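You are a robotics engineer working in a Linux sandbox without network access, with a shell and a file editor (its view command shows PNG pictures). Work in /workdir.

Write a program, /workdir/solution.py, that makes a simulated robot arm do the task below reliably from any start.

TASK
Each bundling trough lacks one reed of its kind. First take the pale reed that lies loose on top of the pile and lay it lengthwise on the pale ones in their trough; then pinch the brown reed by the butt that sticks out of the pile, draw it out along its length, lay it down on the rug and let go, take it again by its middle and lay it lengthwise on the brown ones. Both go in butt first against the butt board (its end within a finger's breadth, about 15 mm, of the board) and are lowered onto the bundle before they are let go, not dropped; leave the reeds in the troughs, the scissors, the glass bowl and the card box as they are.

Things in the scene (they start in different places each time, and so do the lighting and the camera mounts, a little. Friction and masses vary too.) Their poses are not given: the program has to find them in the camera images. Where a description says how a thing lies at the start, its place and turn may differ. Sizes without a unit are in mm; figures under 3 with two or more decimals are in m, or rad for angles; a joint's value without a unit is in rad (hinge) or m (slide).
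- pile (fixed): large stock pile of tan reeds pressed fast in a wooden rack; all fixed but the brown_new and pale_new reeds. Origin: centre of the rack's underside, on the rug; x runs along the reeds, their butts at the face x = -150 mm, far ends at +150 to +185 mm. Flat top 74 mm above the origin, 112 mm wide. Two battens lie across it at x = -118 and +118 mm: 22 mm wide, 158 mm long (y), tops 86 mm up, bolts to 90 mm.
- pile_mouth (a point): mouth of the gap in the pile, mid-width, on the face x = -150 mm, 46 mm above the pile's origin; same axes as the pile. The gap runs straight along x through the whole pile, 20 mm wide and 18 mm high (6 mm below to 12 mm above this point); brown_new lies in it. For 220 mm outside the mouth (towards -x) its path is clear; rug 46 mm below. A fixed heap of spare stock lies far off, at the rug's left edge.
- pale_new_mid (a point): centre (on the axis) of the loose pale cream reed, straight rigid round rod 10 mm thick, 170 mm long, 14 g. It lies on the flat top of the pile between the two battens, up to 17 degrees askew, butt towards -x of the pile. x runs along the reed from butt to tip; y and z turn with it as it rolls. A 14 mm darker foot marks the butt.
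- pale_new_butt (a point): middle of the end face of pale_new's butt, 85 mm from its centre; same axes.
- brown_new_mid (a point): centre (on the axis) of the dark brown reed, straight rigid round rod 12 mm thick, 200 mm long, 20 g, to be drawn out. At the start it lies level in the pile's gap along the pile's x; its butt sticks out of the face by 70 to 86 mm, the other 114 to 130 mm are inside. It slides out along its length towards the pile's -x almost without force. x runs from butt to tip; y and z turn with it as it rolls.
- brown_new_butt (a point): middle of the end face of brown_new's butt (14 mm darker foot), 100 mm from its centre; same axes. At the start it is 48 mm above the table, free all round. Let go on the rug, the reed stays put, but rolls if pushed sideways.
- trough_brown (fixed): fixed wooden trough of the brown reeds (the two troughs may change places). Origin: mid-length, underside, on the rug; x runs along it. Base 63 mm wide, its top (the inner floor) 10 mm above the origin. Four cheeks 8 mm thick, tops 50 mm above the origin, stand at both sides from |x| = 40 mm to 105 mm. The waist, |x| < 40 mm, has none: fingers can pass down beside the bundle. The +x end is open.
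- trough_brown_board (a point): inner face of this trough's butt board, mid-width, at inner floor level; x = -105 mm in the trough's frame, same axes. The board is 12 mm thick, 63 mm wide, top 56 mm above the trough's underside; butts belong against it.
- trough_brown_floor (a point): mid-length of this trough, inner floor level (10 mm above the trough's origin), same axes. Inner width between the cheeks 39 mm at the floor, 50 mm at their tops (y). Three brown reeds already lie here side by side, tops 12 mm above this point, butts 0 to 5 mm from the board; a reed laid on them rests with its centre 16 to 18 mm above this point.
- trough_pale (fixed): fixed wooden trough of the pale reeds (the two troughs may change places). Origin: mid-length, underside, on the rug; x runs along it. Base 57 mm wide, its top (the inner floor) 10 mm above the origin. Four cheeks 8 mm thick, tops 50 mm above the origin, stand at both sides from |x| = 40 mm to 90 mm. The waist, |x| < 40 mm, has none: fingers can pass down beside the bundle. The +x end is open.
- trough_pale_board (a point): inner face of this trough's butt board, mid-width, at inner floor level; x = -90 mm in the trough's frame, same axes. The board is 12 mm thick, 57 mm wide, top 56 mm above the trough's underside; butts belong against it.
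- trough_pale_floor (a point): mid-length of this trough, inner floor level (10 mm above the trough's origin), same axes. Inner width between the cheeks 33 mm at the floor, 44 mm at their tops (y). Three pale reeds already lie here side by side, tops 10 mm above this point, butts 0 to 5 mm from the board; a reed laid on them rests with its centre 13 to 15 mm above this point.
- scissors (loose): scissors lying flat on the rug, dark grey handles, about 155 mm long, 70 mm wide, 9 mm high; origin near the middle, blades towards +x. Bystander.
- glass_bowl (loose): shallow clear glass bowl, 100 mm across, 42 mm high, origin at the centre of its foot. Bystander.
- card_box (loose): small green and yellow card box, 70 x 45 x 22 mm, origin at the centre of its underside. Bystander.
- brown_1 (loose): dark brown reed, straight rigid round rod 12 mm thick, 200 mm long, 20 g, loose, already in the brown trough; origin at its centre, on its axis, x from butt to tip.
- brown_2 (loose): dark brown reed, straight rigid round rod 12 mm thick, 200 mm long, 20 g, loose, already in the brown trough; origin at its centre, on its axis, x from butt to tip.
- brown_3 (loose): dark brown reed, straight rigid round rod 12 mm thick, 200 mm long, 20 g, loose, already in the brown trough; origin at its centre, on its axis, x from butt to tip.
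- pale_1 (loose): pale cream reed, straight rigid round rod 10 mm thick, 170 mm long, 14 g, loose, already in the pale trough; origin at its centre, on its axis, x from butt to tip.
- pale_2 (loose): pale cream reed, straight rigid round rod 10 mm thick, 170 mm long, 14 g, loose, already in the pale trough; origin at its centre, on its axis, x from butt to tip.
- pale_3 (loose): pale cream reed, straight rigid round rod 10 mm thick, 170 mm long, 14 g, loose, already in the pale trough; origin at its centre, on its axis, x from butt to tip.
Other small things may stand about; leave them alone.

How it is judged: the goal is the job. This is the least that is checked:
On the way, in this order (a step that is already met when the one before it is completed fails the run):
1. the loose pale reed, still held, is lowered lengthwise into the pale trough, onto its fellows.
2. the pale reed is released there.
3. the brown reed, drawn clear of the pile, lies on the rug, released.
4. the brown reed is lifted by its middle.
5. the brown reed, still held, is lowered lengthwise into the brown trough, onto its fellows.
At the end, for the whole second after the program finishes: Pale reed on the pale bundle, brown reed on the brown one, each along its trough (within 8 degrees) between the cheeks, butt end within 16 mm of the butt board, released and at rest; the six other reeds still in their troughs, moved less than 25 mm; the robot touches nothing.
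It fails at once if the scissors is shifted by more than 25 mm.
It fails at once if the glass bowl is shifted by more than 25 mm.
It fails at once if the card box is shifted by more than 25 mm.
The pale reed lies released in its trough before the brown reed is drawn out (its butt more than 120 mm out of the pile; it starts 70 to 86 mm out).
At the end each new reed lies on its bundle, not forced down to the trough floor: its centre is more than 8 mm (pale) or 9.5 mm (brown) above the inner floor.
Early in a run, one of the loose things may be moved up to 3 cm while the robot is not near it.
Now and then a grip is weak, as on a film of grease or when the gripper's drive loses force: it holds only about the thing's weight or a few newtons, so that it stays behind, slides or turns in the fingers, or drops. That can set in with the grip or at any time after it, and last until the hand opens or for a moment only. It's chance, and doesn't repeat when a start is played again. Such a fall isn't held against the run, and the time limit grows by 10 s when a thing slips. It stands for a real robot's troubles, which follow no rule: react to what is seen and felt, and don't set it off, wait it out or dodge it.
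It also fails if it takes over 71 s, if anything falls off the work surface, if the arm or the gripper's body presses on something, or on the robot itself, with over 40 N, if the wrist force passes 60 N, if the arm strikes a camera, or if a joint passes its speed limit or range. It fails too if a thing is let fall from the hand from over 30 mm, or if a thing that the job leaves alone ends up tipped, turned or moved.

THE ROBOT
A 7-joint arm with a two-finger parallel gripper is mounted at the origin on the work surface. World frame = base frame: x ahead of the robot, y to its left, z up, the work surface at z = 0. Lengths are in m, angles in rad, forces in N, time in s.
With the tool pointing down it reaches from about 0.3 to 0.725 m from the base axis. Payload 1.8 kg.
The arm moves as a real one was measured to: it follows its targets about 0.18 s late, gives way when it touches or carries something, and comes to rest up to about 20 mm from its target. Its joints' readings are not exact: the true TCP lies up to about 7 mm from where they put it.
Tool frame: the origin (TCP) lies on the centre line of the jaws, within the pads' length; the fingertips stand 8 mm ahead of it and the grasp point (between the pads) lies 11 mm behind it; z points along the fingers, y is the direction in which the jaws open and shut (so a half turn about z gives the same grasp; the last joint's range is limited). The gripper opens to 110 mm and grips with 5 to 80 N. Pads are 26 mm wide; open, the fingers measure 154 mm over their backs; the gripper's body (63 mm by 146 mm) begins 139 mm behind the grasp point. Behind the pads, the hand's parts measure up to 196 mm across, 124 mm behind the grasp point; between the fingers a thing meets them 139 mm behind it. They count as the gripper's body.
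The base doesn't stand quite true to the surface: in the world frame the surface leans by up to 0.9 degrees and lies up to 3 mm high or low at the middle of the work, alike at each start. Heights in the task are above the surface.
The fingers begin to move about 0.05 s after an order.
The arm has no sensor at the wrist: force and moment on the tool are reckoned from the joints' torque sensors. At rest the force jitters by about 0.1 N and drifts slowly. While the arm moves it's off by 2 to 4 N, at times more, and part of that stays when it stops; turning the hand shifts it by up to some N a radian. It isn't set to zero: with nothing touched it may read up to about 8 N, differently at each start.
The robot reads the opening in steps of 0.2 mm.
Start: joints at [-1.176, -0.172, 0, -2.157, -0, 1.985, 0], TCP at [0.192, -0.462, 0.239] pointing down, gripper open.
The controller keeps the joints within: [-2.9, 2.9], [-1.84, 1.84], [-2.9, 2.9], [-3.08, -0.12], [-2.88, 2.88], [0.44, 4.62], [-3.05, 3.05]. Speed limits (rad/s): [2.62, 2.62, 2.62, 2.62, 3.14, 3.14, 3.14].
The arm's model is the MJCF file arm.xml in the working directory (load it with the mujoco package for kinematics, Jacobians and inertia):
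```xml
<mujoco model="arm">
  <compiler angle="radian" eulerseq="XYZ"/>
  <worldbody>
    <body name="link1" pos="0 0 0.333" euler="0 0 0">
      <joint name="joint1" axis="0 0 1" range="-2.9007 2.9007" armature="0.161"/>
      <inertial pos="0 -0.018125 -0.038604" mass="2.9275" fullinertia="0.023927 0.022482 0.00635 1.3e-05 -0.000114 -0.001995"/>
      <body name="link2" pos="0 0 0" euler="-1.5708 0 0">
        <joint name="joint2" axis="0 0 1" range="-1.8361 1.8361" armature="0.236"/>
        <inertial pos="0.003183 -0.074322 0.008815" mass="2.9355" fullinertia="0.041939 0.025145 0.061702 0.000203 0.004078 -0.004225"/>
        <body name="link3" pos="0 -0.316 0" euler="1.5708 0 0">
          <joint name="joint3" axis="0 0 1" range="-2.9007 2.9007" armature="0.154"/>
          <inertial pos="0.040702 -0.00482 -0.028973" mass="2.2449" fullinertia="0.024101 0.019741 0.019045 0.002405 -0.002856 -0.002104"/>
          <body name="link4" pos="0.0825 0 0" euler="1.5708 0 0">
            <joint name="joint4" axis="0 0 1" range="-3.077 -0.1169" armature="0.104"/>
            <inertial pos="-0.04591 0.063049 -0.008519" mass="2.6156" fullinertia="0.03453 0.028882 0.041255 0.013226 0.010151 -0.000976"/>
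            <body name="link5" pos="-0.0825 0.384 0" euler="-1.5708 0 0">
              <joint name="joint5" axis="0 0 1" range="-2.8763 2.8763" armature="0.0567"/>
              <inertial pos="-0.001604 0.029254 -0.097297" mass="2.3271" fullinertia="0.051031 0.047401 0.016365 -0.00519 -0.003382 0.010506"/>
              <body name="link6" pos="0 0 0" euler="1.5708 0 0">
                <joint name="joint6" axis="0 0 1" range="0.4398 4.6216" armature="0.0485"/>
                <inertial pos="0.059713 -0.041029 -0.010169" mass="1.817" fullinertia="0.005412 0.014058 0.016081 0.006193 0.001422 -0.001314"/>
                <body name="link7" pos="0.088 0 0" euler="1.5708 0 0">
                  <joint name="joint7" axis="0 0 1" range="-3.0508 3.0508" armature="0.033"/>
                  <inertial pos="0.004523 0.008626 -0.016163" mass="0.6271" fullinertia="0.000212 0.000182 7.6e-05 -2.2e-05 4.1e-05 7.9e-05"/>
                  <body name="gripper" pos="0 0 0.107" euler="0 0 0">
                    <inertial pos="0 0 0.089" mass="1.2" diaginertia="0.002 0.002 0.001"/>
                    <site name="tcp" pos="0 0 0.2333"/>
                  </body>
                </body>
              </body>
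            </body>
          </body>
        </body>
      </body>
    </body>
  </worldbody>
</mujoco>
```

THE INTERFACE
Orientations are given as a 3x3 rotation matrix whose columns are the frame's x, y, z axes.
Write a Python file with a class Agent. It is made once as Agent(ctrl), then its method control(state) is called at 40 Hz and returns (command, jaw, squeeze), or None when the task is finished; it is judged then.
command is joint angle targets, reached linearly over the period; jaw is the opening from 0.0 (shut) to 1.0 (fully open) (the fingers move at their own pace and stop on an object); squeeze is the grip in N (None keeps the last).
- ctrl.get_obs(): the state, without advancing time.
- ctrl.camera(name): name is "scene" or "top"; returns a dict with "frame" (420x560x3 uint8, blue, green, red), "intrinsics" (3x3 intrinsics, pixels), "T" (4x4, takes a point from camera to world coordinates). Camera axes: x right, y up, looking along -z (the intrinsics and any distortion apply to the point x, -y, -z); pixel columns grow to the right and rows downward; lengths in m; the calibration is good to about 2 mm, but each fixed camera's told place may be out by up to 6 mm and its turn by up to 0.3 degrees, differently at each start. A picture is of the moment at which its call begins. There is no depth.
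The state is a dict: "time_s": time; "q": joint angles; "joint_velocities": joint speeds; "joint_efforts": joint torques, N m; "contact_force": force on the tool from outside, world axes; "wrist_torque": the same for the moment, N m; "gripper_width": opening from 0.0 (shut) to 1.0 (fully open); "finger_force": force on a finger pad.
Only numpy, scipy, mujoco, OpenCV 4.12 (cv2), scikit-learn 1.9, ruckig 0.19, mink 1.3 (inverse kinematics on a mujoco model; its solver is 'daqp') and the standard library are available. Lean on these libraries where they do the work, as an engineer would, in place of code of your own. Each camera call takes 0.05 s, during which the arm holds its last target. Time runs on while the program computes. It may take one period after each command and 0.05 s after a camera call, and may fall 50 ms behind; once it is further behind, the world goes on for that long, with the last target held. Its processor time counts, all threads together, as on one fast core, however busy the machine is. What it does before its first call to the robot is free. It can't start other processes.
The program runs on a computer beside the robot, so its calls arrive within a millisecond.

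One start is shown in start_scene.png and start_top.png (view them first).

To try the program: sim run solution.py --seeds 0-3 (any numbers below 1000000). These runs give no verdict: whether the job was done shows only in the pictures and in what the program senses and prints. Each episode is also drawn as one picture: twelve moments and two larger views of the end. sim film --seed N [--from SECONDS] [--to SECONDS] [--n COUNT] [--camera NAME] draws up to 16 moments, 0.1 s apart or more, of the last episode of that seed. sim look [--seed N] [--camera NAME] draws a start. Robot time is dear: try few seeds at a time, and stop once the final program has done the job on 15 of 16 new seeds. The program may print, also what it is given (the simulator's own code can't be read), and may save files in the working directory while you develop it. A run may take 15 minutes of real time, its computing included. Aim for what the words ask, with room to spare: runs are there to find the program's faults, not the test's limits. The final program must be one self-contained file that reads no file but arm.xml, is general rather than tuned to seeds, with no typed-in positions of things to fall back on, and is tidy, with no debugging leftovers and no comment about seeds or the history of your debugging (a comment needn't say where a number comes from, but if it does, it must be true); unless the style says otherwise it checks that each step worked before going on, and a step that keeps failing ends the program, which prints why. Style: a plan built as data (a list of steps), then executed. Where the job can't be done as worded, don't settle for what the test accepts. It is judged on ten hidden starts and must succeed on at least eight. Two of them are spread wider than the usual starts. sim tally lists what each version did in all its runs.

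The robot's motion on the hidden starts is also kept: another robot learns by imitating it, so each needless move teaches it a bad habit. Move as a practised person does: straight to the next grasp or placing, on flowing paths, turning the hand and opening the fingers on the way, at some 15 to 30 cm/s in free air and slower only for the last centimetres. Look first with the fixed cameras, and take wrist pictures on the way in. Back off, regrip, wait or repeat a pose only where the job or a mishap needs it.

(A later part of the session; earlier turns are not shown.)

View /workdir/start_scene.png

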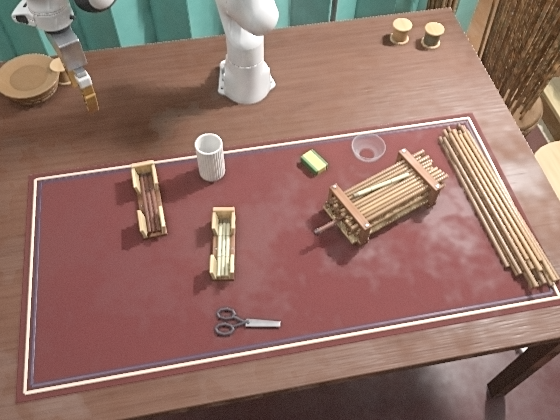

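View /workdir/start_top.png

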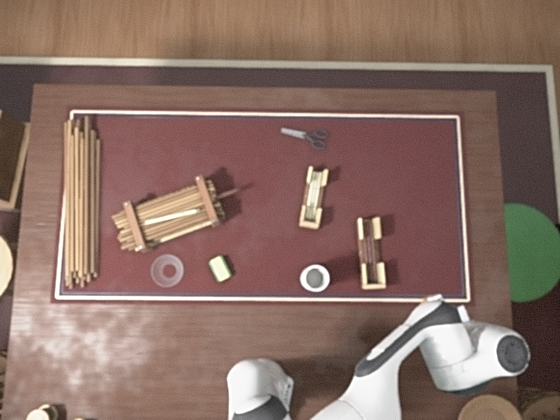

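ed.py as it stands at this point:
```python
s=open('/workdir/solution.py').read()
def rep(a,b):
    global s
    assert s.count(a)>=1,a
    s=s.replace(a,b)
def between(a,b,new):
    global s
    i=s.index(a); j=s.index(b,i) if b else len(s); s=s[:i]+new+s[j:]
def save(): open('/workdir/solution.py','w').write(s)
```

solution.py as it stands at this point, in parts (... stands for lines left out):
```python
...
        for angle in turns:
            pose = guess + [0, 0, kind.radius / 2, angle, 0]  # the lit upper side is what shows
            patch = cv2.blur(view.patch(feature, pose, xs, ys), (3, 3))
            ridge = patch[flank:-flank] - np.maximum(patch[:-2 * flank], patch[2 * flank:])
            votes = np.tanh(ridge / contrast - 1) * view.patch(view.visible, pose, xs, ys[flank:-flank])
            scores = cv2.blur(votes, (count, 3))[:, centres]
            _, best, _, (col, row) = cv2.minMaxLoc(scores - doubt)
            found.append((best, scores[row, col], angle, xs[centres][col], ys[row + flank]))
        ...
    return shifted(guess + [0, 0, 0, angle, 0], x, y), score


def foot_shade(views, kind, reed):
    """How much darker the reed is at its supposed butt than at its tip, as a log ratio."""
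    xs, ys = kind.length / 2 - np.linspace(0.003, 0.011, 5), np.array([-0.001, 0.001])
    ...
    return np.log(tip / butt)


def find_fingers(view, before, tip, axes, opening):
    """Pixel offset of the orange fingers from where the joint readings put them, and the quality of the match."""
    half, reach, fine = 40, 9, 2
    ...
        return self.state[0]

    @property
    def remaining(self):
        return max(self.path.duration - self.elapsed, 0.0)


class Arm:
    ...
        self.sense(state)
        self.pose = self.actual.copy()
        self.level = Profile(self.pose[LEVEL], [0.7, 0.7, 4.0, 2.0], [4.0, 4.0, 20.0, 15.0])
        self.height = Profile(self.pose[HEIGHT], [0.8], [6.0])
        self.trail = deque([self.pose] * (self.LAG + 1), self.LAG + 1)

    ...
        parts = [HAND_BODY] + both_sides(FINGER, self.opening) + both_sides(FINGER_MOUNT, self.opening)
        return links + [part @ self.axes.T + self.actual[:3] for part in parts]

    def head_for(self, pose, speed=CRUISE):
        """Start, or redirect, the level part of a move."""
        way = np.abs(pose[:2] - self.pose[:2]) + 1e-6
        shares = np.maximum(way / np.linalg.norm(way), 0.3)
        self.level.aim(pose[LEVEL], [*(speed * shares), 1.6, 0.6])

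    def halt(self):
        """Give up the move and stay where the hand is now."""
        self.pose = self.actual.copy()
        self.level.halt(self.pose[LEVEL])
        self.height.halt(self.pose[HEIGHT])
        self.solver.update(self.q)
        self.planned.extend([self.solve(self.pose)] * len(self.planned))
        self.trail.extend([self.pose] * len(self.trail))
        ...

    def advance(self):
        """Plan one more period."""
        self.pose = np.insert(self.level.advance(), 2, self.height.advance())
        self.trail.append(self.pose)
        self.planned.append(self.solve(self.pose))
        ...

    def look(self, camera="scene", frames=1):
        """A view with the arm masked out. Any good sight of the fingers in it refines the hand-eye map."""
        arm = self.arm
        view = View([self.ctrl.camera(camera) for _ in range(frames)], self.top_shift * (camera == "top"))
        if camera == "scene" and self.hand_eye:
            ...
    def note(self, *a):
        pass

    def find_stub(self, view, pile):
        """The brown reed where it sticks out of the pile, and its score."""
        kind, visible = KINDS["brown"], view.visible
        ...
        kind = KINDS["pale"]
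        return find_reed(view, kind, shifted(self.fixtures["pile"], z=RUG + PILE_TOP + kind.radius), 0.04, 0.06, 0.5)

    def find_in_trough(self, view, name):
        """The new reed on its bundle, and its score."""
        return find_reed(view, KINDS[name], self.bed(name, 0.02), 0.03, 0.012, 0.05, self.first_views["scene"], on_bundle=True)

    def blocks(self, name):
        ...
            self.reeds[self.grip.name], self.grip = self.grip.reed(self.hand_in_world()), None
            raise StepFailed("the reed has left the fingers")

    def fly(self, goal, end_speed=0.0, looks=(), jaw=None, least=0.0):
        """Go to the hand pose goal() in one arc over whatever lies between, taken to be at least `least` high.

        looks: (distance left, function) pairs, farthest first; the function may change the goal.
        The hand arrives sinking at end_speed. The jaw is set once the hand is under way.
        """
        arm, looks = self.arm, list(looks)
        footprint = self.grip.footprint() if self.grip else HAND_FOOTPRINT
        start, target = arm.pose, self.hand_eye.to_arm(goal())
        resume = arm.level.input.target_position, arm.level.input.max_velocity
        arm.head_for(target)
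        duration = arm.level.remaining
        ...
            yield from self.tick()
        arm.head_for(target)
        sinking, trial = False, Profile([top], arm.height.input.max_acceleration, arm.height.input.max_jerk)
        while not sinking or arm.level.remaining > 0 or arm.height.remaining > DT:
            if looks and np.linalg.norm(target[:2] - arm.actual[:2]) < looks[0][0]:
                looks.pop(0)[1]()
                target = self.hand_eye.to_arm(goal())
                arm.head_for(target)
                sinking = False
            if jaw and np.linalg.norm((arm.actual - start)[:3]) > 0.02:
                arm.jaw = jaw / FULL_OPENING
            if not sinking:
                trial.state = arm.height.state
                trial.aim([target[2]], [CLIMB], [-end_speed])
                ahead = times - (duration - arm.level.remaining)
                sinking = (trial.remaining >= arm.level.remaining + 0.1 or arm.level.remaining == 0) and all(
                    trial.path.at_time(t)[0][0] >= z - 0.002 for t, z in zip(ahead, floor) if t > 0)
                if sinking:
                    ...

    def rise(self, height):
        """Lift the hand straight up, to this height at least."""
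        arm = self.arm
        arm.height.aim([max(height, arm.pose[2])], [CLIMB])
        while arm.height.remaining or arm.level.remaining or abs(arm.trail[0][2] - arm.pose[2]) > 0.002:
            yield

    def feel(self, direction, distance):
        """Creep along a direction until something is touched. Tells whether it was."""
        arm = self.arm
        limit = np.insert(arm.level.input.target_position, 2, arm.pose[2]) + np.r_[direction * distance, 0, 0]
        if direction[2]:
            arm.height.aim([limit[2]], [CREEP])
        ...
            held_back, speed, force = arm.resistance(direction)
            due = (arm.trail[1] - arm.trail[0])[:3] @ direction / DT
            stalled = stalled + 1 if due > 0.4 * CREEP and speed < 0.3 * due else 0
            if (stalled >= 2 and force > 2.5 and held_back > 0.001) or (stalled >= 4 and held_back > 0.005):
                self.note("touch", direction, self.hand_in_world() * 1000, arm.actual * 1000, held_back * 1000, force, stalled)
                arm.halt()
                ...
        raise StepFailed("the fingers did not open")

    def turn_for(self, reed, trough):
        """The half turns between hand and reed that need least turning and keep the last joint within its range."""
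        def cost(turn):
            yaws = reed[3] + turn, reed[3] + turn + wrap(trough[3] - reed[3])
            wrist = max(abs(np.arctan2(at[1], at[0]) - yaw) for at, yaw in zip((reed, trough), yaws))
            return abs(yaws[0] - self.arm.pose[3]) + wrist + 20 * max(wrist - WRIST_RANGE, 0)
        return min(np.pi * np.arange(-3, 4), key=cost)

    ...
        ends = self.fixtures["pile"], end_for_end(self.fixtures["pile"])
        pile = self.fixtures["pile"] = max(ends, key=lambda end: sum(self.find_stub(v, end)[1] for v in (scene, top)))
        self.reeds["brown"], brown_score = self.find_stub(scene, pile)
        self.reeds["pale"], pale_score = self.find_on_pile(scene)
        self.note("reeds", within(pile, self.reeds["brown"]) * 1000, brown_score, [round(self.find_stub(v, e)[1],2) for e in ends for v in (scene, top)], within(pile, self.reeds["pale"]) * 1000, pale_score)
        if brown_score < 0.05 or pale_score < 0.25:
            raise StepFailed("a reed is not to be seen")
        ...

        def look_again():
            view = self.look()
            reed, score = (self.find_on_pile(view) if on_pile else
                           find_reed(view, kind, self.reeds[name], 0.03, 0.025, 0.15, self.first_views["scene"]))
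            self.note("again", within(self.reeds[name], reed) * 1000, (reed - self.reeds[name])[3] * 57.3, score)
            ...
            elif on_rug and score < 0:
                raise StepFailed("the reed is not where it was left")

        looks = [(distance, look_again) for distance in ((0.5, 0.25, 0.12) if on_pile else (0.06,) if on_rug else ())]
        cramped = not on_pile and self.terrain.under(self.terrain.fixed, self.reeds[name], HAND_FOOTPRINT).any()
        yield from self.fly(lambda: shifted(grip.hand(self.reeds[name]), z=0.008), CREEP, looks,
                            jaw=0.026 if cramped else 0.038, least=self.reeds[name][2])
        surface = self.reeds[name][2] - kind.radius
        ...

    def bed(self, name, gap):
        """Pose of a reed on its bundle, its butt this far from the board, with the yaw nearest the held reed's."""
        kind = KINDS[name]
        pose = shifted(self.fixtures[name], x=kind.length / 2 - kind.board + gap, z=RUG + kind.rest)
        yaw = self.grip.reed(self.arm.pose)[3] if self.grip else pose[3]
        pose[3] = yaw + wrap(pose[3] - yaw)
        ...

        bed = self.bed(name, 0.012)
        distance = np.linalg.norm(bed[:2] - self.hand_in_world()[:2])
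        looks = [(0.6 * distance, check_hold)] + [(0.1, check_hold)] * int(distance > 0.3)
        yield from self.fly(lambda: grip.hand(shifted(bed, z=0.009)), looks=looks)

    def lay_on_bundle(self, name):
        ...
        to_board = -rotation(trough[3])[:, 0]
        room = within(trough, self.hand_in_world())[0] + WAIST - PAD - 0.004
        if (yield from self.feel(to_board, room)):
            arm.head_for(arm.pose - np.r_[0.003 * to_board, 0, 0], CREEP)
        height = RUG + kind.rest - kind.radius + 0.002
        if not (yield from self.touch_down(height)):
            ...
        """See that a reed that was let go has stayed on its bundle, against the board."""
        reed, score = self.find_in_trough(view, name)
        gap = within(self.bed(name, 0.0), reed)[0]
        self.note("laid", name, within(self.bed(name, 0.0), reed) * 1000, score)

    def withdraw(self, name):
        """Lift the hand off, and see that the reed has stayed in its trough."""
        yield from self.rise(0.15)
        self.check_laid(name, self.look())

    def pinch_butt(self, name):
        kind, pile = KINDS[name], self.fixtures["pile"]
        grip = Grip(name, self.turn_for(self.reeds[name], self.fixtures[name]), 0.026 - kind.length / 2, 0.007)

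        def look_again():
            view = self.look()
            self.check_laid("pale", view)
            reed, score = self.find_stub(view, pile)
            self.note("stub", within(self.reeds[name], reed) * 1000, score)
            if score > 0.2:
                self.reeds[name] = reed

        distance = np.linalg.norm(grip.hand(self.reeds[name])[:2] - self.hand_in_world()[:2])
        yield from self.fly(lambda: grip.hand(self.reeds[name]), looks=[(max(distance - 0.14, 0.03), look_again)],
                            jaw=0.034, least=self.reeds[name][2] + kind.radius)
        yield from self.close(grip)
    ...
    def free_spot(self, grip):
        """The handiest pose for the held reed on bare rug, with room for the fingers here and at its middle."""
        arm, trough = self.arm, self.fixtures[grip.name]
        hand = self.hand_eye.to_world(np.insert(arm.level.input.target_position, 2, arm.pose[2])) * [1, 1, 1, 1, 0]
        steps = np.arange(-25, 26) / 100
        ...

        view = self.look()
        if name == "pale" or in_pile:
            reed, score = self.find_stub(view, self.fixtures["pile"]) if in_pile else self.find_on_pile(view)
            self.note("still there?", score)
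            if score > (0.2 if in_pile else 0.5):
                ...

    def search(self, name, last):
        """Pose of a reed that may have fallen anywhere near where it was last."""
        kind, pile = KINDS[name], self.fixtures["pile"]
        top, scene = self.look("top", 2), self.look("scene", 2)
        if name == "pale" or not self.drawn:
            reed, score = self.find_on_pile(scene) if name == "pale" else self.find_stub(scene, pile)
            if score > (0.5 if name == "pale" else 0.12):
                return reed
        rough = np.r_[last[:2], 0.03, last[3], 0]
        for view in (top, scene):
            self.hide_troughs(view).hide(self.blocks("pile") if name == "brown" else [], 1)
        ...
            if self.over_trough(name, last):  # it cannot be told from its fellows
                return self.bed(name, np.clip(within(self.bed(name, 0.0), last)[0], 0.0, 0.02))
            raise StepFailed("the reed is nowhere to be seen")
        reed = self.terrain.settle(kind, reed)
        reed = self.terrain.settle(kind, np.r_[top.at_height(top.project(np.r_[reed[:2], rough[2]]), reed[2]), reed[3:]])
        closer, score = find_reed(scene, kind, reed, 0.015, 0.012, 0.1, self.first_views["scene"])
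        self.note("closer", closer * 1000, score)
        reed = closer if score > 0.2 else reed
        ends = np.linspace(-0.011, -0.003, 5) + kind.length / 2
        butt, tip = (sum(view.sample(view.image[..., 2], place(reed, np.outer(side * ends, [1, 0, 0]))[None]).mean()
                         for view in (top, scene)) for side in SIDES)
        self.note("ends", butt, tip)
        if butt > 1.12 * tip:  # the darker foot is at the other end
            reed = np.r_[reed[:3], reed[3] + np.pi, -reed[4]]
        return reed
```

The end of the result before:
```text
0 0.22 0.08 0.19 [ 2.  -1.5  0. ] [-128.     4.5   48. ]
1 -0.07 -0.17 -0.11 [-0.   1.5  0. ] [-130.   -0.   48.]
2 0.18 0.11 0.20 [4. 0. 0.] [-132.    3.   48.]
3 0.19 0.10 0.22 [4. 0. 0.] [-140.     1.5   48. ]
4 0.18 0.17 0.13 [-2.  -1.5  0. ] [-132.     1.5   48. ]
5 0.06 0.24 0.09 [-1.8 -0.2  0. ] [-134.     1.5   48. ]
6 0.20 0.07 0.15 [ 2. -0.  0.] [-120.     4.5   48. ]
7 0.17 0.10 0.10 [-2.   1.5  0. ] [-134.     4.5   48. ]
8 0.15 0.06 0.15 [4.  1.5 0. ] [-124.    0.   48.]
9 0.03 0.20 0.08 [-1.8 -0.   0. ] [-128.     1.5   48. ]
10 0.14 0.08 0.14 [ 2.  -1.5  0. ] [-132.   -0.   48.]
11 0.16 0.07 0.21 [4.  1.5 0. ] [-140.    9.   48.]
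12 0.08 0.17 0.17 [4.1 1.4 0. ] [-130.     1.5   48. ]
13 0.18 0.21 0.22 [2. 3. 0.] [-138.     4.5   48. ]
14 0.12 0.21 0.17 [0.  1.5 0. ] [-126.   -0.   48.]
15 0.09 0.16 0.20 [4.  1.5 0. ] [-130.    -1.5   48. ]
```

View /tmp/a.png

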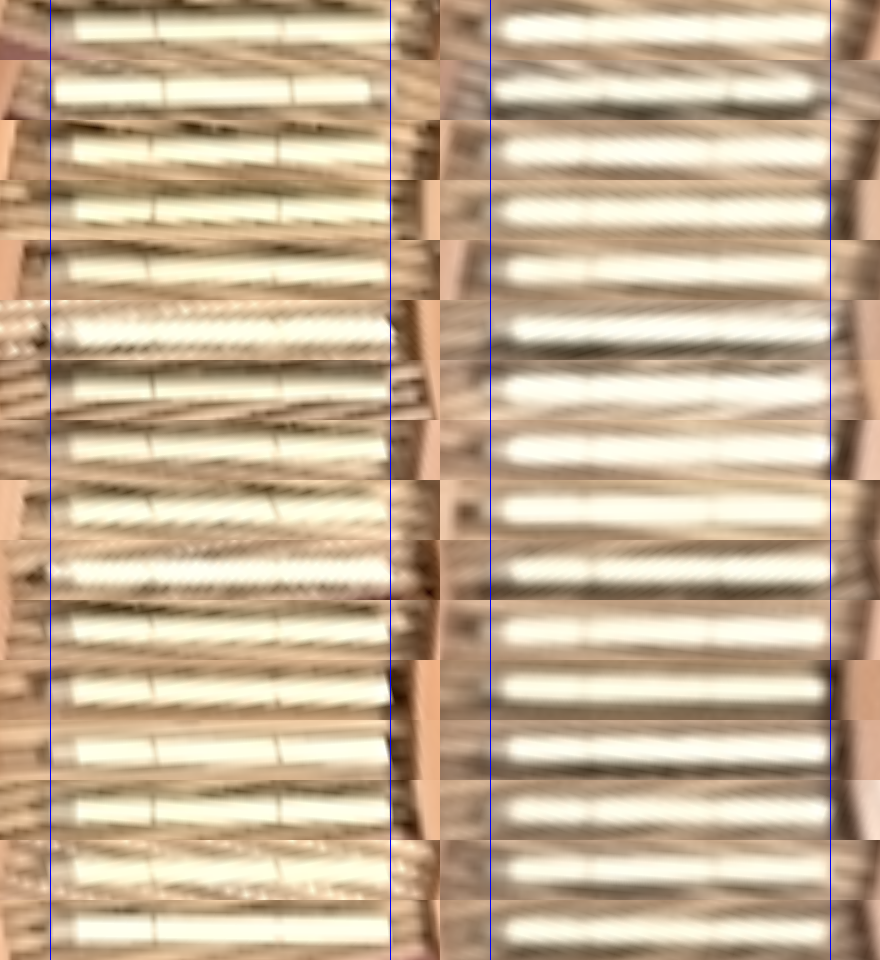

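```bash
cd /workdir; python - <<'E'
from ed import *
rep("""            votes = np.tanh(ridge / kind""","""            votes = np.tanh(ridge / kind""") if 0 else None
between("            ridge = patch[flank","            scores = cv2.blur","""            ridge = (patch[flank:-flank] - np.maximum(patch[:-2 * flank], patch[2 * flank:])) / contrast
            votes = np.tanh(ridge - 1) + 0.02 * np.clip(ridge, 0, 8)  # the second term picks the ridge's crest
            votes *= view.patch(view.visible, pose, xs, ys[flank:-flank])
""")
between("def foot_shade","def find_fingers",'''def foot_shade(view, kind, reed):
    """How much darker a reed is at its supposed butt than at its tip, as a log ratio."""
    xs, ys = kind.length / 2 - np.linspace(0.003, 0.011, 5), np.linspace(-0.002, 0.002, 3)
    butt, tip = (view.patch(view.image, shifted(reed, z=kind.radius / 2), side * xs, ys)[..., 2].mean() for side in SIDES)
    return np.log(tip / butt)


''')
rep("""        self.reeds["pale"], pale_score = self.find_on_pile(scene)
""","""        pale, pale_score = self.find_on_pile(scene, pile)
        shade = foot_shade(scene, KINDS["pale"], pale) + foot_shade(top, KINDS["pale"], self.find_on_pile(top, pile)[0])
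        self.reeds["pale"] = pale if shade > 0 else end_for_end(pale)
        self.note("shade", shade)
""")
between("    def find_stub","    def find_in_trough",'''    def find_stub(self, view, pile, guess=None):
        """The brown reed where it sticks out of the pile, and its score."""
        x = -PILE_FACE + 0.022 if guess is None else within(pile, guess)[0]
        visible = view.visible
        view.hide([place(pile, block((-162, 185), (-79, 79), (0, 74)))], 0)
        found = find_reed(view, KINDS["brown"], shifted(pile, x=x, z=RUG + GAP_AXIS), 0.02 if guess is None else 0.1, 0.006, 0.0)
        view.visible = visible
        return found

    def find_on_pile(self, view, guess):
        """The pale reed on the pile's top, pointing roughly as the guess does, and its score."""
        kind = KINDS["pale"]
        middle = np.r_[self.fixtures["pile"][:2], RUG + PILE_TOP + kind.radius, guess[3], 0]
        return find_reed(view, kind, middle, 0.04, 0.06, 0.45)

''')
rep("self.find_on_pile(view) if on_pile","self.find_on_pile(view, self.reeds[name]) if on_pile")
rep("self.find_stub(view, pile)\n            self.note","self.find_stub(view, pile, self.reeds[name])\n            self.note")
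rep("self.find_stub(view, self.fixtures[\"pile\"]) if in_pile else self.find_on_pile(view)","self.find_at_pile(view, name)")
rep("self.find_on_pile(scene) if name == \"pale\" else self.find_stub(scene, pile)","self.find_at_pile(scene, name)")
rep("kind, pile = KINDS[name], self.fixtures[\"pile\"]\n        top, scene","kind = KINDS[name]\n        top, scene")
between("        ends = np.linspace(-0.011","        return reed\n","""        shade = foot_shade(top, kind, rough_top) + foot_shade(scene, kind, reed)
        self.note("shade", shade)
        if shade < -0.15:
            reed = end_for_end(reed)
""")
rep("        reed = self.terrain.settle(kind, reed)\n","        rough_top, reed = reed, self.terrain.settle(kind, reed)\n")

# corrections are laid over the move
rep("""        self.height = Profile(self.pose[HEIGHT]""","""        self.correction = Profile(np.zeros(4), [0.3, 0.3, 2.0, 1.0], [3.0, 3.0, 15.0, 10.0])
        self.height = Profile(self.pose[HEIGHT]""")
between("    def head_for","    def halt(self):\n        \"\"\"Give",'''    @property
    def goal(self):
        """Where the level part of the move ends, at the present height."""
        return np.insert(np.add(self.level.target, self.correction.target), 2, self.pose[2])

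    @property
    def remaining(self):
        """Time left in the level part of the move."""
        return max(self.level.remaining, self.correction.remaining)

    def head_for(self, pose, speed=CRUISE):
        """Start the level part of a move."""
        self.level.state = np.add(self.level.state, self.correction.state).tolist()
        self.correction.halt(np.zeros(4))
        way = np.abs(pose[:2] - self.pose[:2]) + 1e-6
        shares = np.maximum(way / np.linalg.norm(way), 0.3)
        self.level.aim(pose[LEVEL], [*(speed * shares), 1.6, 0.6])

    def correct(self, pose):
        """Shift the end of the level move without upsetting its course."""
        self.correction.aim(pose[LEVEL] - self.level.target, [0.1, 0.1, 0.8, 0.3])

''')
rep("        self.level.halt(self.pose[LEVEL])\n","        self.level.halt(self.pose[LEVEL])\n        self.correction.halt(np.zeros(4))\n")
rep("np.insert(self.level.advance(), 2,","np.insert(np.add(self.level.advance(), self.correction.advance()), 2,")
rep("""    @property
    def remaining(self):
        return max(self.path""","""    @property
    def target(self):
        return self.input.target_position

    @property
    def remaining(self):
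        return max(self.path""")
rep("np.insert(arm.level.input.target_position, 2, arm.pose[2])","arm.goal")
rep("resume = arm.level.input.target_position, arm.level.input.max_velocity","resume = arm.goal[LEVEL], arm.level.input.max_velocity")
rep("""                looks.pop(0)[1]()
                target = self.hand_eye.to_arm(goal())
                arm.head_for(target)
                sinking = False
""","""                looks = [distance for distance in looks if distance < left - 0.03]
                look()
                target = self.hand_eye.to_arm(goal())
                arm.correct(target)
                sinking = False
""")
rep("            if looks and np.linalg.norm(target[:2] - arm.actual[:2]) < looks[0][0]:\n","            left = np.linalg.norm(target[:2] - arm.actual[:2])\n            if looks and left < max(looks):\n")
rep("end_speed=0.0, looks=(), jaw=None","end_speed=0.0, look=None, looks=(), jaw=None")
rep("looks: (distance left, function) pairs, farthest first; the function may change the goal.","look() is called when each of the distances `looks` is left, and may change the goal.")
rep("arm, looks = self.arm, list(looks)","arm = self.arm")
rep("while not sinking or arm.level.remaining > 0 or","while not sinking or arm.remaining or")
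rep("(trial.remaining >= arm.level.remaining + 0.1 or arm.level.remaining == 0)","(trial.remaining >= arm.remaining + 0.1 or not arm.remaining)")
rep("while arm.height.remaining or arm.level.remaining or","while arm.height.remaining or arm.remaining or")
rep("looks = [(distance, look_again) for distance in ((0.5, 0.25, 0.12) if on_pile else (0.06,) if on_rug else ())]","looks = (0.5, 0.25, 0.12) if on_pile else (0.06,) if on_rug else ()")
rep("CREEP, looks,","CREEP, look_again, looks,")
rep("looks = [(0.6 * distance, check_hold)] + [(0.1, check_hold)] * int(distance > 0.3)","looks = (0.6 * distance, 0.1) if distance > 0.3 else (0.6 * distance,)")
rep("looks=looks)","look=check_hold, looks=looks)")
rep("looks=[(max(distance - 0.14, 0.03), look_again)],","look=look_again, looks=[max(distance - 0.14, 0.03)],")
rep("return abs(yaws[0] - self.arm.pose[3]) + wrist + 20 * max(wrist - WRIST_RANGE, 0)","return wrist + 0.2 * abs(yaws[0] - self.arm.pose[3]) + 20 * max(wrist - WRIST_RANGE, 0)")
rep("that need least turning and keep the last joint within its range","that keep the last joint near the middle of its range")
rep("force > 2.5 and held_back > 0.001)","force > 2.5 and held_back > (0.001 if direction[2] else 0.002))")
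rep("0.003 * to_board","0.002 * to_board")
rep("self.bed(name, 0.02), 0.03, 0.012","self.bed(name, 0.004), 0.04, 0.012")
rep("""        self.note("laid", name, within(self.bed(name, 0.0), reed) * 1000, score)
""","""        self.note("laid", name, within(self.bed(name, 0.0), reed) * 1000, score)
        if score < -0.2:
            raise StepFailed("the reed is not to be seen on its bundle", name)
        if score > 0.4 and gap > 0.02:
            self.reeds[name] = reed
            raise StepFailed(f"the reed lies {gap * 1000:.0f} mm from the board", name)
""")
rep("    def find_in_trough(self",'''    def find_at_pile(self, view, name):
        """A reed that is still on or in the pile, and its score."""
        last = self.reeds[name]
        return self.find_on_pile(view, last) if name == "pale" else self.find_stub(view, self.fixtures["pile"], last)

    def find_in_trough(self''')
save()
E
sed -n '/^# -* the job/,$p' solution.py
```

```text
# ---------------------------------------------------------------- the job

DOWN = np.array([0.0, 0.0, -1.0])
WRIST_RANGE = 2.7


@dataclass
class Grip:
    """How a reed sits in the hand."""
    name: str
    turn: float  # the hand's yaw less the reed's: a whole number of half turns
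    along: float  # from the reed's centre to the fingers, towards the tip
    depth: float  # from the reed's axis down to the fingertips

    def hand(self, reed):
        """The hand's pose for a pose of the reed."""
        pose = shifted(reed, x=self.along, z=-self.depth)
        return np.r_[pose[:3], pose[3] + self.turn, pose[4] * np.cos(self.turn)]

    def reed(self, hand):
        """The reed's pose for a pose of the hand."""
        return shifted(np.r_[hand[:3], hand[3] - self.turn, hand[4] * np.cos(self.turn)], x=-self.along, z=self.depth)

    def footprint(self):
        half = KINDS[self.name].length / 2
        xs = (np.linspace(-half, half, 21) - self.along) * np.cos(self.turn)
        return np.vstack([HAND_FOOTPRINT, np.c_[xs, 0 * xs]])


HAND_FOOTPRINT = np.array(list(product((-PAD, PAD), np.linspace(-0.03, 0.03, 5))))


class Agent:
    def __init__(self, ctrl):
        self.model = mujoco.MjModel.from_xml_path("arm.xml")
        self.ctrl = ctrl
        self.arm = self.hand_eye = self.terrain = self.grip = None
        self.first_views, self.fixtures, self.reeds = {}, {}, {}
        self.top_shift = np.zeros(3)
        self.drawn = self.rested = False  # the brown reed has been out of the pile; has lain on the rug
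        self.clock = self.now = 0.0
        self.program = self.execute(PLAN)

    def control(self, state):
        if self.arm is None:
            self.arm, self.clock = Arm(self.model, state), state["time_s"]
        self.sense(state)
        while self.clock < self.now + DT / 2:  # the plan makes up for the periods that a picture takes
            if next(self.program, "finished") == "finished":
                return None
            self.arm.advance()
            self.clock = max(self.clock, self.now - 4 * DT) + DT
        return self.arm.command()

    def sense(self, state):
        self.now = state["time_s"]
        self.arm.sense(state)

    def execute(self, plan):
        """Run the steps in turn. After a failure, see where the reed is and go on with a plan that suits."""
        plan, failures = deque(plan), Counter()
        while plan:
            action, name = step = plan.popleft()
            try:
                plan = deque((yield from getattr(self, action)(name)) or plan)
            except StepFailed as failure:
                name = failure.name or name
                print(f"{self.now:.1f} s: {action} ({name}) failed: {failure}")
                failures[step] += 1
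                if failures[step] >= MAX_FAILURES:
                    print(f"giving up: {action} has failed {MAX_FAILURES} times")
                    return
                plan.appendleft(("recover", name) if name else step)
        print(f"{self.now:.1f} s: both reeds are in their troughs")

    # ------------------------------------------------------------ looking

    def look(self, camera="scene", frames=1):
        """A view with the arm masked out. Any good sight of the fingers in it refines the hand-eye map."""
        arm = self.arm
        view = View([self.ctrl.camera(camera) for _ in range(frames)], self.top_shift * (camera == "top"))
        if camera == "scene" and self.hand_eye:
            offset, quality = find_fingers(view, self.first_views["scene"], arm.actual[:3], arm.axes, arm.opening)
            self.note("fingers", arm.actual * 1000, offset, quality)
            if quality > 0.65:
                self.hand_eye.sightings.append((arm.actual, offset, (quality - 0.6) ** 3))
        view.hide(arm.solids(), 4)
        self.sense(self.ctrl.get_obs())
        return view

    def note(self, *a):
        pass

    def find_stub(self, view, pile, guess=None):
        """The brown reed where it sticks out of the pile, and its score."""
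        x = -PILE_FACE + 0.022 if guess is None else within(pile, guess)[0]
        visible = view.visible
        view.hide([place(pile, block((-162, 185), (-79, 79), (0, 74)))], 0)
        found = find_reed(view, KINDS["brown"], shifted(pile, x=x, z=RUG + GAP_AXIS), 0.02 if guess is None else 0.1, 0.006, 0.0)
        view.visible = visible
        return found

    def find_on_pile(self, view, guess):
        """The pale reed on the pile's top, pointing roughly as the guess does, and its score."""
        kind = KINDS["pale"]
        middle = np.r_[self.fixtures["pile"][:2], RUG + PILE_TOP + kind.radius, guess[3], 0]
        return find_reed(view, kind, middle, 0.04, 0.06, 0.45)

    def find_at_pile(self, view, name):
        """A reed that is still on or in the pile, and its score."""
        last = self.reeds[name]
        return self.find_on_pile(view, last) if name == "pale" else self.find_stub(view, self.fixtures["pile"], last)

    def find_in_trough(self, view, name):
        """The new reed on its bundle, and its score."""
        return find_reed(view, KINDS[name], self.bed(name, 0.004), 0.04, 0.012, 0.05, self.first_views["scene"], on_bundle=True)

    def blocks(self, name):
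        """A fixture's blocks, in the world."""
        return [place(self.fixtures[name], corners) for corners in sum(MODELS[name], [PILE_TAIL] * (name == "pile"))]

    def hide_troughs(self, view):
        view.hide([np.vstack(self.blocks(name)) for name in KINDS], 1)
        return view

    def hand_in_world(self):
        return self.hand_eye.to_world(self.arm.actual)

    # ------------------------------------------------------------ motions

    def tick(self):
        """One period of motion, keeping watch on the grip."""
        yield
        if self.grip and self.arm.opening < 0.003:
            self.reeds[self.grip.name], self.grip = self.grip.reed(self.hand_in_world()), None
            raise StepFailed("the reed has left the fingers")

    def fly(self, goal, end_speed=0.0, look=None, looks=(), jaw=None, least=0.0):
        """Go to the hand pose goal() in one arc over whatever lies between, taken to be at least `least` high.

        look() is called when each of the distances `looks` is left, and may change the goal.
        The hand arrives sinking at end_speed. The jaw is set once the hand is under way.
        """
        arm = self.arm
        footprint = self.grip.footprint() if self.grip else HAND_FOOTPRINT
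        start, target = arm.pose, self.hand_eye.to_arm(goal())
        resume = arm.goal[LEVEL], arm.level.input.max_velocity
        arm.head_for(target)
        duration = arm.level.remaining
        times = np.linspace(0, duration, 80)
        route = np.insert([arm.level.path.at_time(t)[0] for t in times], 2, 0, axis=1)
        arm.level.aim(*resume)
        to_world = self.hand_eye.to_world(target) - target
        floor = self.terrain.under(self.terrain.all, route + to_world, footprint).max(1)
        floor = np.maximum(floor, least) - to_world[2] + 0.018
        top = max(start[2], floor.max() + min(0.06 * np.linalg.norm(target[:2] - start[:2]) + 0.012, 0.03), target[2])
        for end in (start, target):  # rising and sinking on the spot are always safe
            floor[np.abs(route - end)[:, [0, 1, 3]] @ [1, 1, 0.1] < 0.003] = -np.inf

        arm.height.aim([top], [CLIMB])
        while any(arm.height.path.at_time(arm.height.elapsed + t)[0][0] < z - 0.002 for t, z in zip(times, floor)):
            yield from self.tick()
        arm.head_for(target)
        sinking, trial = False, Profile([top], arm.height.input.max_acceleration, arm.height.input.max_jerk)
        while not sinking or arm.remaining or arm.height.remaining > DT:
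            left = np.linalg.norm(target[:2] - arm.actual[:2])
            if looks and left < max(looks):
                looks = [distance for distance in looks if distance < left - 0.03]
                look()
                target = self.hand_eye.to_arm(goal())
                arm.correct(target)
                sinking = False
            if jaw and np.linalg.norm((arm.actual - start)[:3]) > 0.02:
                arm.jaw = jaw / FULL_OPENING
            if not sinking:
                trial.state = arm.height.state
                trial.aim([target[2]], [CLIMB], [-end_speed])
                ahead = times - (duration - arm.level.remaining)
                sinking = (trial.remaining >= arm.remaining + 0.1 or not arm.remaining) and all(
                    trial.path.at_time(t)[0][0] >= z - 0.002 for t, z in zip(ahead, floor) if t > 0)
                if sinking:
                    arm.height.aim([target[2]], [CLIMB], [-end_speed])
            yield from self.tick()
            held_back, _, force = arm.resistance(DOWN)
            if sinking and held_back > 0.012 and force > 8:
                arm.halt()
                raise StepFailed("the hand came down on something")

    def rise(self, height):
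        """Lift the hand straight up, to this height at least."""
        arm = self.arm
        arm.height.aim([max(height, arm.pose[2])], [CLIMB])
        while arm.height.remaining or arm.remaining or abs(arm.trail[0][2] - arm.pose[2]) > 0.002:
            yield

    def feel(self, direction, distance):
        """Creep along a direction until something is touched. Tells whether it was."""
        arm = self.arm
        limit = arm.goal + np.r_[direction * distance, 0, 0]
        if direction[2]:
            arm.height.aim([limit[2]], [CREEP])
        else:
            arm.head_for(limit, CREEP)
        stalled = 0
        while (limit - arm.trail[0])[:3] @ direction > 0.0002:
            yield from self.tick()
            held_back, speed, force = arm.resistance(direction)
            due = (arm.trail[1] - arm.trail[0])[:3] @ direction / DT
            stalled = stalled + 1 if due > 0.4 * CREEP and speed < 0.3 * due else 0
            if (stalled >= 2 and force > 2.5 and held_back > (0.001 if direction[2] else 0.002)) or (stalled >= 4 and held_back > 0.005):
                self.note("touch", direction, self.hand_in_world() * 1000, arm.actual * 1000, held_back * 1000, force, stalled)
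                arm.halt()
                return True
        self.note("no touch", direction, self.hand_in_world() * 1000)
        return False

    def touch_down(self, height, overshoot=0.012):
        """Sink until the fingertips meet a surface expected at this height, and ease off. Tells whether they did."""
        arm = self.arm
        expected = self.hand_eye.to_arm(np.r_[self.hand_in_world()[:2], height, 0, 0])[2]
        touched = yield from self.feel(DOWN, arm.pose[2] - expected + overshoot)
        if touched:
            arm.height.aim([arm.pose[2] + 0.0008], [CREEP])
        return touched

    def learn_height(self, surface):
        """The fingertips rest on a surface of known height: refine the hand-eye map."""
        error = self.arm.actual[2] - surface
        if abs(error) > 0.014:
            raise StepFailed(f"the touch came {error * 1000:.0f} mm off the height expected")
        self.hand_eye.touches.append((self.arm.actual, error, 1.0))

    def close(self, grip):
        arm, thickness = self.arm, 2 * KINDS[grip.name].radius
        arm.jaw = 0.0
        openings = deque(maxlen=4)
        for count in range(60):
            yield
            openings.append(arm.opening)
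            if count > 6 and np.ptp(openings) < 0.0003:
                break
        self.note("closed", arm.opening * 1000)
        if not thickness - 0.006 < arm.opening < thickness + 0.003:  # the pads give by about 3 mm
            raise StepFailed(f"the fingers closed to {arm.opening * 1000:.0f} mm, not on the reed")
        self.grip = grip

    def let_go(self, opening):
        arm = self.arm
        arm.jaw, self.grip = opening / FULL_OPENING, None
        for _ in range(40):
            yield
            if arm.opening > opening - 0.004:
                return
        raise StepFailed("the fingers did not open")

    def turn_for(self, reed, trough):
        """The half turns between hand and reed that keep the last joint near the middle of its range."""
        def cost(turn):
            yaws = reed[3] + turn, reed[3] + turn + wrap(trough[3] - reed[3])
            wrist = max(abs(np.arctan2(at[1], at[0]) - yaw) for at, yaw in zip((reed, trough), yaws))
            return wrist + 0.2 * abs(yaws[0] - self.arm.pose[3]) + 20 * max(wrist - WRIST_RANGE, 0)
        return min(np.pi * np.arange(-3, 4), key=cost)

    # ------------------------------------------------------------ the steps

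    def survey(self, _):
        """Find the pile, the troughs, both reeds and the free rug."""
        top, scene = self.look("top", 2), self.look("scene", 2)
        free, shifts = np.ones(GRID_SHAPE, np.float32), []
        for name, room in (("pile", 0.15), ("pale", 0.06), ("brown", 0.06)):
            rough = spot_fixture(top, name, free)
            fit = fit_pile if name == "pile" else lambda view, pose: fit_trough(view, name, pose)
            above, quality = fit(top, rough)
            pose, scene_quality = fit(scene, above + (shifts[-1] if shifts else 0))
            self.note(name, pose * 1000, (pose - above) * 1000, quality, scene_quality)
            if min(quality, scene_quality) < 0.55:
                raise StepFailed(f"the {name} fixture is not to be seen")
            shifts.append((pose - above) * [1, 1, 0, 0, 0])
            self.fixtures[name] = np.r_[pose[:3], (pose[3] + above[3]) / 2, 0]
            free *= np.linalg.norm(GRID - pose[:2], axis=-1) > room
        self.top_shift = np.mean(shifts, 0)[:3]
        top.eye += self.top_shift

        ends = self.fixtures["pile"], end_for_end(self.fixtures["pile"])
        pile = self.fixtures["pile"] = max(ends, key=lambda end: sum(self.find_stub(v, end)[1] for v in (scene, top)))
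        self.reeds["brown"], brown_score = self.find_stub(scene, pile)
        pale, pale_score = self.find_on_pile(scene, pile)
        shade = foot_shade(scene, KINDS["pale"], pale) + foot_shade(top, KINDS["pale"], self.find_on_pile(top, pile)[0])
        self.reeds["pale"] = pale if shade > 0 else end_for_end(pale)
        self.note("shade", shade)
        self.note("reeds", within(pile, self.reeds["brown"]) * 1000, brown_score, [round(self.find_stub(v, e)[1],2) for e in ends for v in (scene, top)], within(pile, self.reeds["pale"]) * 1000, pale_score)
        if brown_score < 0.05 or pale_score < 0.25:
            raise StepFailed("a reed is not to be seen")
        stub = place(self.reeds["brown"] * [1, 1, 0, 1, 1], block((-100, 100), (-6, 6), (40, 52)))
        fixtures = [self.blocks(name) for name in MODELS]
        self.terrain = Terrain(fixtures, find_clutter(top, sum(fixtures, [stub])))
        self.first_views = {"scene": scene, "top": top}
        self.hand_eye = HandEye(scene)
        yield

    def take_by_middle(self, name):
        kind, arm = KINDS[name], self.arm
        grip = Grip(name, self.turn_for(self.reeds[name], self.fixtures[name]), 0.0, kind.radius)
        on_pile = self.reeds[name][2] > PILE_TOP
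        on_rug = self.reeds[name][2] < RUG + 2 * kind.radius
        flat = on_pile or on_rug or self.over_trough(name, self.reeds[name])

        def look_again():
            view = self.look()
            reed, score = (self.find_on_pile(view, self.reeds[name]) if on_pile else
                           find_reed(view, kind, self.reeds[name], 0.03, 0.025, 0.15, self.first_views["scene"]))
            self.note("again", within(self.reeds[name], reed) * 1000, (reed - self.reeds[name])[3] * 57.3, score)
            if score > (0.5 if on_pile else 0.15):
                self.reeds[name] = reed
            elif on_rug and score < 0:
                raise StepFailed("the reed is not where it was left")

        looks = (0.5, 0.25, 0.12) if on_pile else (0.06,) if on_rug else ()
        cramped = not on_pile and self.terrain.under(self.terrain.fixed, self.reeds[name], HAND_FOOTPRINT).any()
        yield from self.fly(lambda: shifted(grip.hand(self.reeds[name]), z=0.008), CREEP, look_again, looks,
                            jaw=0.026 if cramped else 0.038, least=self.reeds[name][2])
        surface = self.reeds[name][2] - kind.radius
        if (yield from self.touch_down(surface, 0.012 if flat else 0.005)):
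            if on_pile or on_rug:
                self.learn_height(surface)
        elif flat:
            raise StepFailed("nothing was felt under the reed")
        yield from self.close(grip)
        if not flat or (name == "brown" and not self.rested):
            return [("lay_on_rug", name)] + plan_from("take_by_middle", name)

    def over_trough(self, name, reed):
        """Whether a reed is lengthwise between the cheeks of its trough."""
        x, y, _ = within(self.fixtures[name], reed)
        return abs(x) < 0.04 and abs(y) < 0.02 and abs(wrap(reed[3] - self.fixtures[name][3])) < 0.2

    def bed(self, name, gap):
        """Pose of a reed on its bundle, its butt this far from the board, with the yaw nearest the held reed's."""
        kind = KINDS[name]
        pose = shifted(self.fixtures[name], x=kind.length / 2 - kind.board + gap, z=RUG + kind.rest)
        yaw = self.grip.reed(self.arm.pose)[3] if self.grip else pose[3]
        pose[3] = yaw + wrap(pose[3] - yaw)
        return pose

    def carry_to_trough(self, name):
        """Bring the reed to just above its bundle, a little short of the board."""
        kind, grip = KINDS[name], self.grip

        def check_hold():
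            held = grip.reed(self.hand_in_world())
            view = self.hide_troughs(self.look())
            reed, score = find_reed(view, kind, held, 0.012, 0.008, 0.05, self.first_views["scene"])
            self.note("held", within(held, reed) * 1000, (reed - held)[3] * 57.3, score)
            if score < -0.1:
                raise StepFailed("the reed has turned or slid in the fingers")

        bed = self.bed(name, 0.012)
        distance = np.linalg.norm(bed[:2] - self.hand_in_world()[:2])
        looks = (0.6 * distance, 0.1) if distance > 0.3 else (0.6 * distance,)
        yield from self.fly(lambda: grip.hand(shifted(bed, z=0.009)), look=check_hold, looks=looks)

    def lay_on_bundle(self, name):
        """Butt the reed against the board, lower it onto the bundle and let go."""
        kind, grip, arm, trough = KINDS[name], self.grip, self.arm, self.fixtures[name]
        to_board = -rotation(trough[3])[:, 0]
        room = within(trough, self.hand_in_world())[0] + WAIST - PAD - 0.004
        if (yield from self.feel(to_board, room)):
            arm.head_for(arm.pose - np.r_[0.002 * to_board, 0, 0], CREEP)
        height = RUG + kind.rest - kind.radius + 0.002
        if not (yield from self.touch_down(height)):
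            raise StepFailed("the bundle was not felt")
        self.learn_height(height)
        self.reeds[name] = grip.reed(self.hand_in_world())
        yield from self.let_go(2 * kind.radius + 0.012)

    def check_laid(self, name, view):
        """See that a reed that was let go has stayed on its bundle, against the board."""
        reed, score = self.find_in_trough(view, name)
        gap = within(self.bed(name, 0.0), reed)[0]
        self.note("laid", name, within(self.bed(name, 0.0), reed) * 1000, score)
        if score < -0.2:
            raise StepFailed("the reed is not to be seen on its bundle", name)
        if score > 0.4 and gap > 0.02:
            self.reeds[name] = reed
            raise StepFailed(f"the reed lies {gap * 1000:.0f} mm from the board", name)

    def withdraw(self, name):
        """Lift the hand off, and see that the reed has stayed in its trough."""
        yield from self.rise(0.15)
        self.check_laid(name, self.look())

    def pinch_butt(self, name):
        kind, pile = KINDS[name], self.fixtures["pile"]
        grip = Grip(name, self.turn_for(self.reeds[name], self.fixtures[name]), 0.026 - kind.length / 2, 0.007)

        def look_again():
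            view = self.look()
            self.check_laid("pale", view)
            reed, score = self.find_stub(view, pile, self.reeds[name])
            self.note("stub", within(self.reeds[name], reed) * 1000, score)
            if score > 0.2:
                self.reeds[name] = reed

        distance = np.linalg.norm(grip.hand(self.reeds[name])[:2] - self.hand_in_world()[:2])
        yield from self.fly(lambda: grip.hand(self.reeds[name]), look=look_again, looks=[max(distance - 0.14, 0.03)],
                            jaw=0.034, least=self.reeds[name][2] + kind.radius)
        yield from self.close(grip)

    def draw_out(self, name):
        """Draw the reed along the gap. If a trough stands in the way, raise the butt as far as the gap allows."""
        kind, grip, arm, pile = KINDS[name], self.grip, self.arm, self.fixtures["pile"]
        reed, start = self.reeds[name], arm.pose
        inside = within(pile, reed)[0] + kind.length / 2 + PILE_FACE
        travel, outward = inside + 0.026, -rotation(pile[3])[:, 0]
        way = [grip.hand(shifted(reed, x=-s)) for s in np.linspace(0, travel, 12)]
        outside = grip.footprint()[grip.footprint()[:, 0] * np.cos(grip.turn) < 0.02]
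        blocked = self.terrain.under(self.terrain.fixed, way[2:], outside).any()
        self.note("draw", inside, blocked)
        lever = kind.length / 2 - grip.along
        end = start + np.r_[travel * outward, 0, 0]
        steepest = 0.15
        if blocked:
            end[4] = steepest * np.cos(grip.turn)
        arm.head_for(end, 0.10 if blocked else 0.15)
        drawn = 0.0
        while drawn < travel - 0.008:
            if blocked:
                soon = drawn + 0.2 * (np.array(arm.level.state[1][:2]) @ outward[:2])
                tilt = min(GAP_PLAY / max(inside - soon, 0.01), steepest)
                arm.height.aim([start[2] + lever * tilt], [CLIMB])
            yield from self.tick()
            drawn = (arm.pose - start)[:3] @ outward
            if arm.resistance(outward)[0] > 0.015:
                arm.halt()
                raise StepFailed("the reed is stuck")
        self.drawn = True

    def free_spot(self, grip):
        """The handiest pose for the held reed on bare rug, with room for the fingers here and at its middle."""
        arm, trough = self.arm, self.fixtures[grip.name]
        hand = self.hand_eye.to_world(arm.goal) * [1, 1, 1, 1, 0]
        steps = np.arange(-25, 26) / 100
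        x, y, turn = (a.ravel() for a in np.meshgrid(steps, steps, np.radians(np.arange(-105, 106, 15))))
        hands = np.c_[place(hand, np.c_[x, y, 0 * x]), hand[3] + turn, 0 * x]
        cost = (np.hypot(x, y) + 0.06 * np.abs(turn) + 0.3 * np.hypot(*(hands[:, :2] - trough[:2]).T)
                + 0.04 * np.abs(wrap(hands[:, 3] - grip.turn - trough[3])))
        reach, wrist = np.hypot(*hands[:, :2].T), np.arctan2(hands[:, 1], hands[:, 0]) - hands[:, 3]
        usable = (reach > 0.38) & (reach < 0.70) & (np.abs(wrist) < WRIST_RANGE)
        footprint = np.vstack([grip.footprint(), HAND_FOOTPRINT * [1, 1.3] - [grip.along * np.cos(grip.turn), 0]])
        for batch in np.array_split(hands[usable][np.argsort(cost[usable])], 100):
            free = batch[~self.terrain.under(self.terrain.all, batch, footprint).any(1)]
            if len(free):
                return np.r_[grip.reed(free[0])[:2], RUG + KINDS[grip.name].radius, free[0, 3] - grip.turn, 0]
        raise StepFailed("there is no free place on the rug")

    def lay_on_rug(self, name):
        grip = self.grip
        spot = self.free_spot(grip)
        self.note("spot", within(grip.reed(self.hand_in_world()), spot) * 1000, (spot[3] + grip.turn - self.arm.actual[3]) * 57.3)
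        yield from self.fly(lambda: grip.hand(shifted(spot, z=0.008)), CREEP)
        if not (yield from self.touch_down(RUG)):
            raise StepFailed("the rug was not felt")
        self.learn_height(RUG)
        self.reeds[name] = spot
        self.rested = name == "brown"
        yield from self.let_go(0.030)

    # ------------------------------------------------------------ after a mishap

    def recover(self, name):
        """Find out where the reed is. Returns the plan to go on with."""
        kind, arm = KINDS[name], self.arm
        in_pile = name == "brown" and not self.drawn
        arm.head_for(arm.pose + np.r_[0.2 * np.array(arm.level.state[1][:2]), 0, 0, 0])
        if self.grip and not in_pile:
            return [("lay_on_rug", name)] + plan_from("take_by_middle", name)
        yield from self.let_go(max(arm.jaw * FULL_OPENING, 0.024))
        yield from self.rise(0.13)

        view = self.look()
        if name == "pale" or in_pile:
            reed, score = self.find_at_pile(view, name)
            self.note("still there?", score)
            if score > (0.2 if in_pile else 0.5):
                self.reeds[name] = reed
                return plan_from("pinch_butt" if in_pile else "take_by_middle", name)
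        last = self.terrain.settle(kind, self.reeds[name])
        reed, score = find_reed(view, kind, last, 0.04, 0.04, 0.3, self.first_views["scene"])
        self.note("near?", score)
        if score < 0.5 or last[2] > RUG + 2 * kind.radius:
            yield from self.stand_aside()
            reed = self.search(name, last)
        self.reeds[name] = reed
        if in_pile and within(self.fixtures["pile"], reed)[0] > -PILE_FACE - kind.length / 2 + 0.01:
            return plan_from("pinch_butt", name)
        if name == "brown":
            self.drawn, self.rested = True, self.rested or reed[2] < RUG + 2 * kind.radius
        return plan_from("take_by_middle", name)

    def stand_aside(self):
        """Take the arm out of both cameras' view of the rug."""
        x, y, _, yaw, _ = self.arm.pose
        bearing = np.copysign(1.0, y)
        wrist = np.clip(np.arctan2(y, x) - yaw, -1.5, 1.5)
        yield from self.fly(lambda: np.array([0.42 * np.cos(bearing), 0.42 * np.sin(bearing), 0.22, bearing - wrist, 0]))
        for _ in range(Arm.LAG):
            yield

    def search(self, name, last):
        """Pose of a reed that may have fallen anywhere near where it was last."""
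        kind = KINDS[name]
        top, scene = self.look("top", 2), self.look("scene", 2)
        if name == "pale" or not self.drawn:
            reed, score = self.find_at_pile(scene, name)
            if score > (0.5 if name == "pale" else 0.12):
                return reed
        rough = np.r_[last[:2], 0.03, last[3], 0]
        for view in (top, scene):
            self.hide_troughs(view).hide(self.blocks("pile") if name == "brown" else [], 1)
        reed, score = find_reed(top, kind, rough, 0.3, 0.3, np.pi / 2, self.first_views["top"])
        self.note("search", reed * 1000, score)
        if score < 0.2:
            if self.over_trough(name, last):  # it cannot be told from its fellows
                return self.bed(name, np.clip(within(self.bed(name, 0.0), last)[0], 0.0, 0.02))
            raise StepFailed("the reed is nowhere to be seen")
        rough_top, reed = reed, self.terrain.settle(kind, reed)
        reed = self.terrain.settle(kind, np.r_[top.at_height(top.project(np.r_[reed[:2], rough[2]]), reed[2]), reed[3:]])
        closer, score = find_reed(scene, kind, reed, 0.015, 0.012, 0.1, self.first_views["scene"])
        self.note("closer", closer * 1000, score)
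        reed = closer if score > 0.2 else reed
        shade = foot_shade(top, kind, rough_top) + foot_shade(scene, kind, reed)
        self.note("shade", shade)
        if shade < -0.15:
            reed = end_for_end(reed)
        return reed
```

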